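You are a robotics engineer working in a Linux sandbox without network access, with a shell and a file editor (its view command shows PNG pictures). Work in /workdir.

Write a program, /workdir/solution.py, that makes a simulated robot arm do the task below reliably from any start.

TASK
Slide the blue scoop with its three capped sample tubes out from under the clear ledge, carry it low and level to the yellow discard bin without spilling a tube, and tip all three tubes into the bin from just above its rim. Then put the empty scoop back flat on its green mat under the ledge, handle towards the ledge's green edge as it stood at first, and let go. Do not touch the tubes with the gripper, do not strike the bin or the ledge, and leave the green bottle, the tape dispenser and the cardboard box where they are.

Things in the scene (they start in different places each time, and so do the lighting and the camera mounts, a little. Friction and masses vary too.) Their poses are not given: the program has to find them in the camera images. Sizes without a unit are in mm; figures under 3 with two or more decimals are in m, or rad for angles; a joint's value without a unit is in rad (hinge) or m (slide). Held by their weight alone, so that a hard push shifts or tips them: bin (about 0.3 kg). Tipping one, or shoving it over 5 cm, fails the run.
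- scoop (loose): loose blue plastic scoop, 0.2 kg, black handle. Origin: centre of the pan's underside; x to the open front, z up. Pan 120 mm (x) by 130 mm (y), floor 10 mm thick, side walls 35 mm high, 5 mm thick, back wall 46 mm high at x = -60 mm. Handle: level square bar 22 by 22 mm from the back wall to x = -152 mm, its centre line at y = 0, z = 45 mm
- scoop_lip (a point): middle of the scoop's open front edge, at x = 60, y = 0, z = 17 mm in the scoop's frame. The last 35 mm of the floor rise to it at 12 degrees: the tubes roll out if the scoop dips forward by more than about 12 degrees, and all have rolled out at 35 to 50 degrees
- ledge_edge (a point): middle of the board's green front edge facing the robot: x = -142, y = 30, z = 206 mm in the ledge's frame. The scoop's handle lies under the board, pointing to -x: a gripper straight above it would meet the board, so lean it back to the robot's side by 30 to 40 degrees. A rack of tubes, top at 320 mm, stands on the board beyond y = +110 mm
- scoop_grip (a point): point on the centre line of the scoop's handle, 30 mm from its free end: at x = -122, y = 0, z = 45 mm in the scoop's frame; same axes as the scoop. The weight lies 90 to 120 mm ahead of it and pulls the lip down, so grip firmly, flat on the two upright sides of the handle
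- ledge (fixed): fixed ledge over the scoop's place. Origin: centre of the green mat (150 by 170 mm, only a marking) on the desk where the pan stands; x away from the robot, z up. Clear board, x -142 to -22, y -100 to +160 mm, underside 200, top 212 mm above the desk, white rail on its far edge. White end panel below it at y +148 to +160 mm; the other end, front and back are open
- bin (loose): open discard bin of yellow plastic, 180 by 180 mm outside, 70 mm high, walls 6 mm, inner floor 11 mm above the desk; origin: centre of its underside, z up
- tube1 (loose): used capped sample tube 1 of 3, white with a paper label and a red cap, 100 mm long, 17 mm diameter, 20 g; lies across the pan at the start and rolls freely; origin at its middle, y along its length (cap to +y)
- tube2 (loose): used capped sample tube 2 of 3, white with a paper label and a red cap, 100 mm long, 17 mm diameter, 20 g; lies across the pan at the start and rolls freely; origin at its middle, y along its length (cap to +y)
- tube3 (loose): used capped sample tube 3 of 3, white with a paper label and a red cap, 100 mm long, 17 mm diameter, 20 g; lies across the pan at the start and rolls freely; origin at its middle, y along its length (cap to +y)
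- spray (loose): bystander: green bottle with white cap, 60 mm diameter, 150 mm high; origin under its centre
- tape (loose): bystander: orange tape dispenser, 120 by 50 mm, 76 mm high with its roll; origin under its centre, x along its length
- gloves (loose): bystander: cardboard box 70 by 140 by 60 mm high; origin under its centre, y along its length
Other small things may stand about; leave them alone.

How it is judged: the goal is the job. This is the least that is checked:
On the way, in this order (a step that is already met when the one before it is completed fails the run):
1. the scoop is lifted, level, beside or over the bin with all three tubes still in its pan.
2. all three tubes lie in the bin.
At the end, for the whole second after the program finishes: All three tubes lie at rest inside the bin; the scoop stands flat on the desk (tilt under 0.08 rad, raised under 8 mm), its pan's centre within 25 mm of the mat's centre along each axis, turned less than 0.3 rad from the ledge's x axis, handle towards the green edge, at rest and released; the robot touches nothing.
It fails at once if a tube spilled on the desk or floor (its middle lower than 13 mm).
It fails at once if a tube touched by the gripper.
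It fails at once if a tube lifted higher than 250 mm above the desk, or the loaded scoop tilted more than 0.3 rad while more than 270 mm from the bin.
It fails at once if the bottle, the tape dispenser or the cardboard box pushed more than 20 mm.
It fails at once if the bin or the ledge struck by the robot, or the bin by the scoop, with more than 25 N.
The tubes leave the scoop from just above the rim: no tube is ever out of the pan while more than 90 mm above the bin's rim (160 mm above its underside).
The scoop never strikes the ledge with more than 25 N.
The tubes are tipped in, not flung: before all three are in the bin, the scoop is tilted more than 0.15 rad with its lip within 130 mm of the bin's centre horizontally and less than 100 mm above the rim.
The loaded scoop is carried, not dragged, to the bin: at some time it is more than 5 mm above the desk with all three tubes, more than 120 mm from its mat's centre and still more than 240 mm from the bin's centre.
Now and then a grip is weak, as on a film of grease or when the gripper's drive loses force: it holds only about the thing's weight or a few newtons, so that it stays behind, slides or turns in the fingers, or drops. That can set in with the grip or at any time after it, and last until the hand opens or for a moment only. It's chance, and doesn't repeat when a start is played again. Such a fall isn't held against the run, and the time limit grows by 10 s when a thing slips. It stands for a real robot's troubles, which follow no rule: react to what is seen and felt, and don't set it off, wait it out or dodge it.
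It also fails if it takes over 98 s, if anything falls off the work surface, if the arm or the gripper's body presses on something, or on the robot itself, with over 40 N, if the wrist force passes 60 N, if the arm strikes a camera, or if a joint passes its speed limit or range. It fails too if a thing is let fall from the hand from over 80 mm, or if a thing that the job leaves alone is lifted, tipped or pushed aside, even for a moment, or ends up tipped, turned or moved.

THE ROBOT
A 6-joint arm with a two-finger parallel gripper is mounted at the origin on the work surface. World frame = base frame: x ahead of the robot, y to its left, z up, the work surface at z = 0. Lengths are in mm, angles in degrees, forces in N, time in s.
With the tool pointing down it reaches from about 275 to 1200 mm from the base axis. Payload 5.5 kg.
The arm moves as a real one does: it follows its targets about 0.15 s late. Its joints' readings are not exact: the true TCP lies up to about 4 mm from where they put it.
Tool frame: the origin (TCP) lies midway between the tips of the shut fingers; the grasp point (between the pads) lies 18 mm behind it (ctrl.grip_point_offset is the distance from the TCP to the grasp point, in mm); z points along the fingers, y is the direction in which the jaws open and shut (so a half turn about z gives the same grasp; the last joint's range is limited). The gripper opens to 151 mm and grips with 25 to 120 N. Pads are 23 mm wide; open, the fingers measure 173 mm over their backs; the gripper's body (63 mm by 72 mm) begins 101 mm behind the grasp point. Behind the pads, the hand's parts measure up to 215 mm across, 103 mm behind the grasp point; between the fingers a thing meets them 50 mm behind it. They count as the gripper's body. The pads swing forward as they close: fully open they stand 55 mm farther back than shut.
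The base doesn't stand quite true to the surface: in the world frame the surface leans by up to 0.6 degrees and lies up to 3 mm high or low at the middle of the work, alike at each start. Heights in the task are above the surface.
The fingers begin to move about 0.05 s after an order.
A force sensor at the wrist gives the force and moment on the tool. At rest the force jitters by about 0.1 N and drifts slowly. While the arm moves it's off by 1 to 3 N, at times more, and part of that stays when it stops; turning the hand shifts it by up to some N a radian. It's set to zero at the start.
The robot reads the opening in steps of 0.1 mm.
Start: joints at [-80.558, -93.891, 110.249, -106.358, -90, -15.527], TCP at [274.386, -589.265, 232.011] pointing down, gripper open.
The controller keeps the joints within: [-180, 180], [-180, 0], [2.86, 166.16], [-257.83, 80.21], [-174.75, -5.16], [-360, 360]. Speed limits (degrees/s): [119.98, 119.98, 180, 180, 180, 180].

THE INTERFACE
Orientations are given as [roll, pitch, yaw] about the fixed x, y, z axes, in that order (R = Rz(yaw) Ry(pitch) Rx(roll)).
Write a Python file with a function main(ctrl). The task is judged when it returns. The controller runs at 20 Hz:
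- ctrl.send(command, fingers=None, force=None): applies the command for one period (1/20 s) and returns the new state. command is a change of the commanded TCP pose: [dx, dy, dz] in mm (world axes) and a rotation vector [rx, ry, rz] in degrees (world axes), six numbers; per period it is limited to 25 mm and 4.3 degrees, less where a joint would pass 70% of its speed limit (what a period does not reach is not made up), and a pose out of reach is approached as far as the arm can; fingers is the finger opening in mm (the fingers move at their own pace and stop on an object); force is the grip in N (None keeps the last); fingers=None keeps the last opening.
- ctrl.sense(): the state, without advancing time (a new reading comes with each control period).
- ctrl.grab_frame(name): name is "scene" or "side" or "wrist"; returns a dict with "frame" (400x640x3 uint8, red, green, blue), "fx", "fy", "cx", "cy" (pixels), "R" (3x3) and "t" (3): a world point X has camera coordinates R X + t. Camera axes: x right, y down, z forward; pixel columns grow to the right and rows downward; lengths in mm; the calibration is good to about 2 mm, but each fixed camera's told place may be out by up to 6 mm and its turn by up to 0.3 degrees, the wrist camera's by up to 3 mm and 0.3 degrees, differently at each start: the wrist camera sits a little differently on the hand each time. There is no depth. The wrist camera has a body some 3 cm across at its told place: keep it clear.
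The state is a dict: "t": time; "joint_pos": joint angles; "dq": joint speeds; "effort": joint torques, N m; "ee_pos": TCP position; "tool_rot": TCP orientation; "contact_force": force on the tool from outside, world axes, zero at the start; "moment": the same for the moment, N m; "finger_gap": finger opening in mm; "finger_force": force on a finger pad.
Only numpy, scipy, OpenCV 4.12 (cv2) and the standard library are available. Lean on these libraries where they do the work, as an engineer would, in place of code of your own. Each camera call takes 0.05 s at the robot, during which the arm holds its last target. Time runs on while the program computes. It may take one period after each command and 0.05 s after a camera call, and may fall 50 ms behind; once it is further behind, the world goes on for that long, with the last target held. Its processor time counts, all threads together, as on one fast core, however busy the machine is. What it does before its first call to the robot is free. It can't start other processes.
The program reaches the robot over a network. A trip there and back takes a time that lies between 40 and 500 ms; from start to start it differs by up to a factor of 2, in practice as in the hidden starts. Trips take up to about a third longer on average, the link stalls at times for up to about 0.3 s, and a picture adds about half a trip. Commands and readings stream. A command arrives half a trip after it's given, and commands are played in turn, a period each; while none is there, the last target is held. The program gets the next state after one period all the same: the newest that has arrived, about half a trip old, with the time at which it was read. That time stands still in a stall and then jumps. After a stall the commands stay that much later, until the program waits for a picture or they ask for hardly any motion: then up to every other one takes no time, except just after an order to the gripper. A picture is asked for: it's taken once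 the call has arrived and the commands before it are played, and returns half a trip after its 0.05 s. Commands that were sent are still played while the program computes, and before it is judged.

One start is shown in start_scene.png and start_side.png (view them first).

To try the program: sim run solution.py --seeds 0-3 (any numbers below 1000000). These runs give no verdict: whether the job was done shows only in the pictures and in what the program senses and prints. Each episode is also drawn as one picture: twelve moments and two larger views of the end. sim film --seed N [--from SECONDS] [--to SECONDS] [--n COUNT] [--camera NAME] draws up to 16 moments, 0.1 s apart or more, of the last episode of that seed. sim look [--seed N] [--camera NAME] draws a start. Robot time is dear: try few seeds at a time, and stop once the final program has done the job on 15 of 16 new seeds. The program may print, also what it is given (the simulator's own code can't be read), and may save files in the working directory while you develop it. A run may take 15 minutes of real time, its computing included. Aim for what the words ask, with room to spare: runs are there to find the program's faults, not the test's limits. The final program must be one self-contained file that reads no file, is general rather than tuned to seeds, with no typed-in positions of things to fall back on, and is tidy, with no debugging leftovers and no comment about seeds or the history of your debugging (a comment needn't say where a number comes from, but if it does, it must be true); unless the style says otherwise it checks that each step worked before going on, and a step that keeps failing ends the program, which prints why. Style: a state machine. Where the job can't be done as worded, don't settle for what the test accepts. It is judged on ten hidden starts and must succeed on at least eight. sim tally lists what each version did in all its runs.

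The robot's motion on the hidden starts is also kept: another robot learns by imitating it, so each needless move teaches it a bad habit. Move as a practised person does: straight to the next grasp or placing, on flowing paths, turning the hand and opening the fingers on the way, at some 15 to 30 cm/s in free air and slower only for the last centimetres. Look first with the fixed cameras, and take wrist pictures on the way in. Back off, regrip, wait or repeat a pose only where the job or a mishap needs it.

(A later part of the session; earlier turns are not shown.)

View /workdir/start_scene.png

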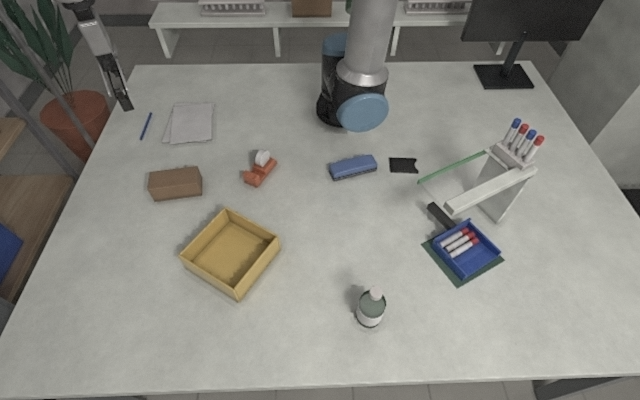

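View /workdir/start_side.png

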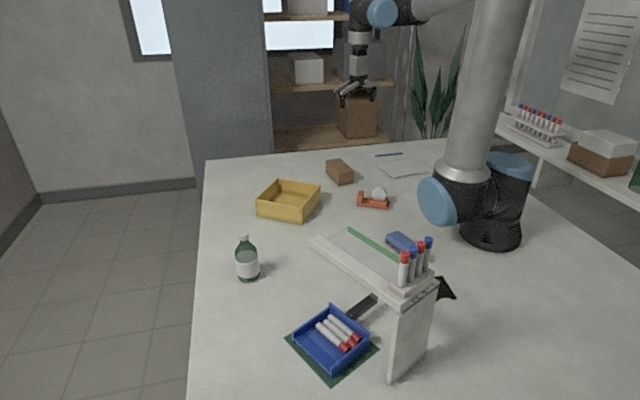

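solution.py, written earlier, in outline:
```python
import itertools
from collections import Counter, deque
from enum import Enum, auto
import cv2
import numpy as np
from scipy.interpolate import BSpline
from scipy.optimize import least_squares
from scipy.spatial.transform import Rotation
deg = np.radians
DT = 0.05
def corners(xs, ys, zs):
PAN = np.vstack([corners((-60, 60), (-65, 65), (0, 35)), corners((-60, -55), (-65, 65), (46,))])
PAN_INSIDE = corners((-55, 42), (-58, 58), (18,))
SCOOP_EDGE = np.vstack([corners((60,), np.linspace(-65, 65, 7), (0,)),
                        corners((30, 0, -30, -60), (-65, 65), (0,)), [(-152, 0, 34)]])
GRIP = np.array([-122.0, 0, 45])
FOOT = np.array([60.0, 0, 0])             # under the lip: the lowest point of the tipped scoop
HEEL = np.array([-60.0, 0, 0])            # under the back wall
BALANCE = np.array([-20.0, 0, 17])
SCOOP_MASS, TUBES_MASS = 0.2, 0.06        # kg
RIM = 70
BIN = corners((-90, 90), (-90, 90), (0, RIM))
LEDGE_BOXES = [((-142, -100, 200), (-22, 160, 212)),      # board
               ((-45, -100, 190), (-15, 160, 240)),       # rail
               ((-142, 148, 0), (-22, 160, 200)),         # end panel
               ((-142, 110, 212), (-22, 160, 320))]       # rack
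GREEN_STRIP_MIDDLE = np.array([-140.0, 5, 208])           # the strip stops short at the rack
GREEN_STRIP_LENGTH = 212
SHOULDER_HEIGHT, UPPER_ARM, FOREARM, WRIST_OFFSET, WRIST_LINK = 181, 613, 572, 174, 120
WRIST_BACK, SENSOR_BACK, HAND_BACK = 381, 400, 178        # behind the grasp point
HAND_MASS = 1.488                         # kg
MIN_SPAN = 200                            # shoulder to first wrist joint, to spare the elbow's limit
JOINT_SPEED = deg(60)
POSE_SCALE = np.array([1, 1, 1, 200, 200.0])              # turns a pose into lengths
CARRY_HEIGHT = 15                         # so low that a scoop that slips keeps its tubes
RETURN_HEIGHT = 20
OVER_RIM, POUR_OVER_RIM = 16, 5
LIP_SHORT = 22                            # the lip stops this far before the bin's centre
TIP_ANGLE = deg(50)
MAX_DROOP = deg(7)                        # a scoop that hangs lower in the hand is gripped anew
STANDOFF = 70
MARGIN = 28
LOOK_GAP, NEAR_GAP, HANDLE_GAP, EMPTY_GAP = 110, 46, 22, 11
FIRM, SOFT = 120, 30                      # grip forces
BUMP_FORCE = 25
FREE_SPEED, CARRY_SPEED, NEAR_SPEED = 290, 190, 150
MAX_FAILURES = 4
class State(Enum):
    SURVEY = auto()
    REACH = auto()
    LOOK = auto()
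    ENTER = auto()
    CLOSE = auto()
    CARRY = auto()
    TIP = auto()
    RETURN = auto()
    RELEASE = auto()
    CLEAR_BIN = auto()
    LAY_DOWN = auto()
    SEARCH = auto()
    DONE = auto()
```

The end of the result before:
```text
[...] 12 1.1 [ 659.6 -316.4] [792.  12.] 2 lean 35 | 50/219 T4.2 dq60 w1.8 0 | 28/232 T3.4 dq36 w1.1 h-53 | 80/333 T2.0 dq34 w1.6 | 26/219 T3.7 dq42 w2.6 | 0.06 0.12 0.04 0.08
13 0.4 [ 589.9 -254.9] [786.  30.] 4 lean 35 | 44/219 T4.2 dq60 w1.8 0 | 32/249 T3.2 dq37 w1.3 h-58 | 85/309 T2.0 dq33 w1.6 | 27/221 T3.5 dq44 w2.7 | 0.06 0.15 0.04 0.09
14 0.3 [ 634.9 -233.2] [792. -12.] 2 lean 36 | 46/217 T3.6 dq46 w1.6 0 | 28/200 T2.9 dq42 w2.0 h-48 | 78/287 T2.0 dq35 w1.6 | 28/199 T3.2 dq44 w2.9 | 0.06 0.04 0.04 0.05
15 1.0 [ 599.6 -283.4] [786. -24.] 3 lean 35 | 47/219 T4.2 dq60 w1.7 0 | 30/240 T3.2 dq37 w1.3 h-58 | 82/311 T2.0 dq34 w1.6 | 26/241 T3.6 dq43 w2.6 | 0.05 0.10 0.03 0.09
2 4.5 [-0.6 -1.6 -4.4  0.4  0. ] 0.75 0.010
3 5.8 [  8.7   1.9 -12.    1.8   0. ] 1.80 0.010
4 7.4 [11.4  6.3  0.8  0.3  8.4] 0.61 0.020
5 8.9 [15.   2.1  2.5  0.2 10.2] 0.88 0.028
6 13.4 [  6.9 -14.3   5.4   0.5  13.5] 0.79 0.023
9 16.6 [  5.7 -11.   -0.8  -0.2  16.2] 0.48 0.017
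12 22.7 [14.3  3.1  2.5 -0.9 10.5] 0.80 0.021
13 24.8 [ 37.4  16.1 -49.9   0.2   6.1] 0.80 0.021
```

```bash
cd /workdir; cat > t5.py <<'E'
import pickle,time,sys
from solution import *
rows,pics=pickle.load(open('data/run_453420472_43105.pkl','rb'))
class C: grip_point_offset=18; sense=lambda s:rows[0][4]
A=Arm(C()); ims=[]
for k in (2,5,9,13):
    n,i,st,f=pics[k]; h=A.hand(st); v=View(f); lean=deg(37)
    g=counterpart(backed_off(h,-70 if k in(2,13) else 0),lean)
    if k==2: g,m=fit_scoop([v],g,(20,20,2,.2,0))
    im=cv2.resize(f['frame'][...,::-1],None,fx=4,fy=4,interpolation=cv2.INTER_CUBIC)
    for M in (PAN,corners((-152,-60),(-11,11),(34,56))):
        for p in v.project(on_scoop(g,M)): cv2.circle(im,tuple(((p+.5)*4).astype(int)),3,(0,255,255),-1)
    for p in outline(v,v.blue,on_scoop(g,PAN),.35): cv2.circle(im,tuple(((p+.5)*4).astype(int)),2,(0,0,255),-1)
    ims.append(im[520:1300,880:1800])
cv2.imwrite('m.png',np.vstack([np.hstack(ims[:2]),np.hstack(ims[2:])]))
E
python3 t5.py
```

View /workdir/m.png

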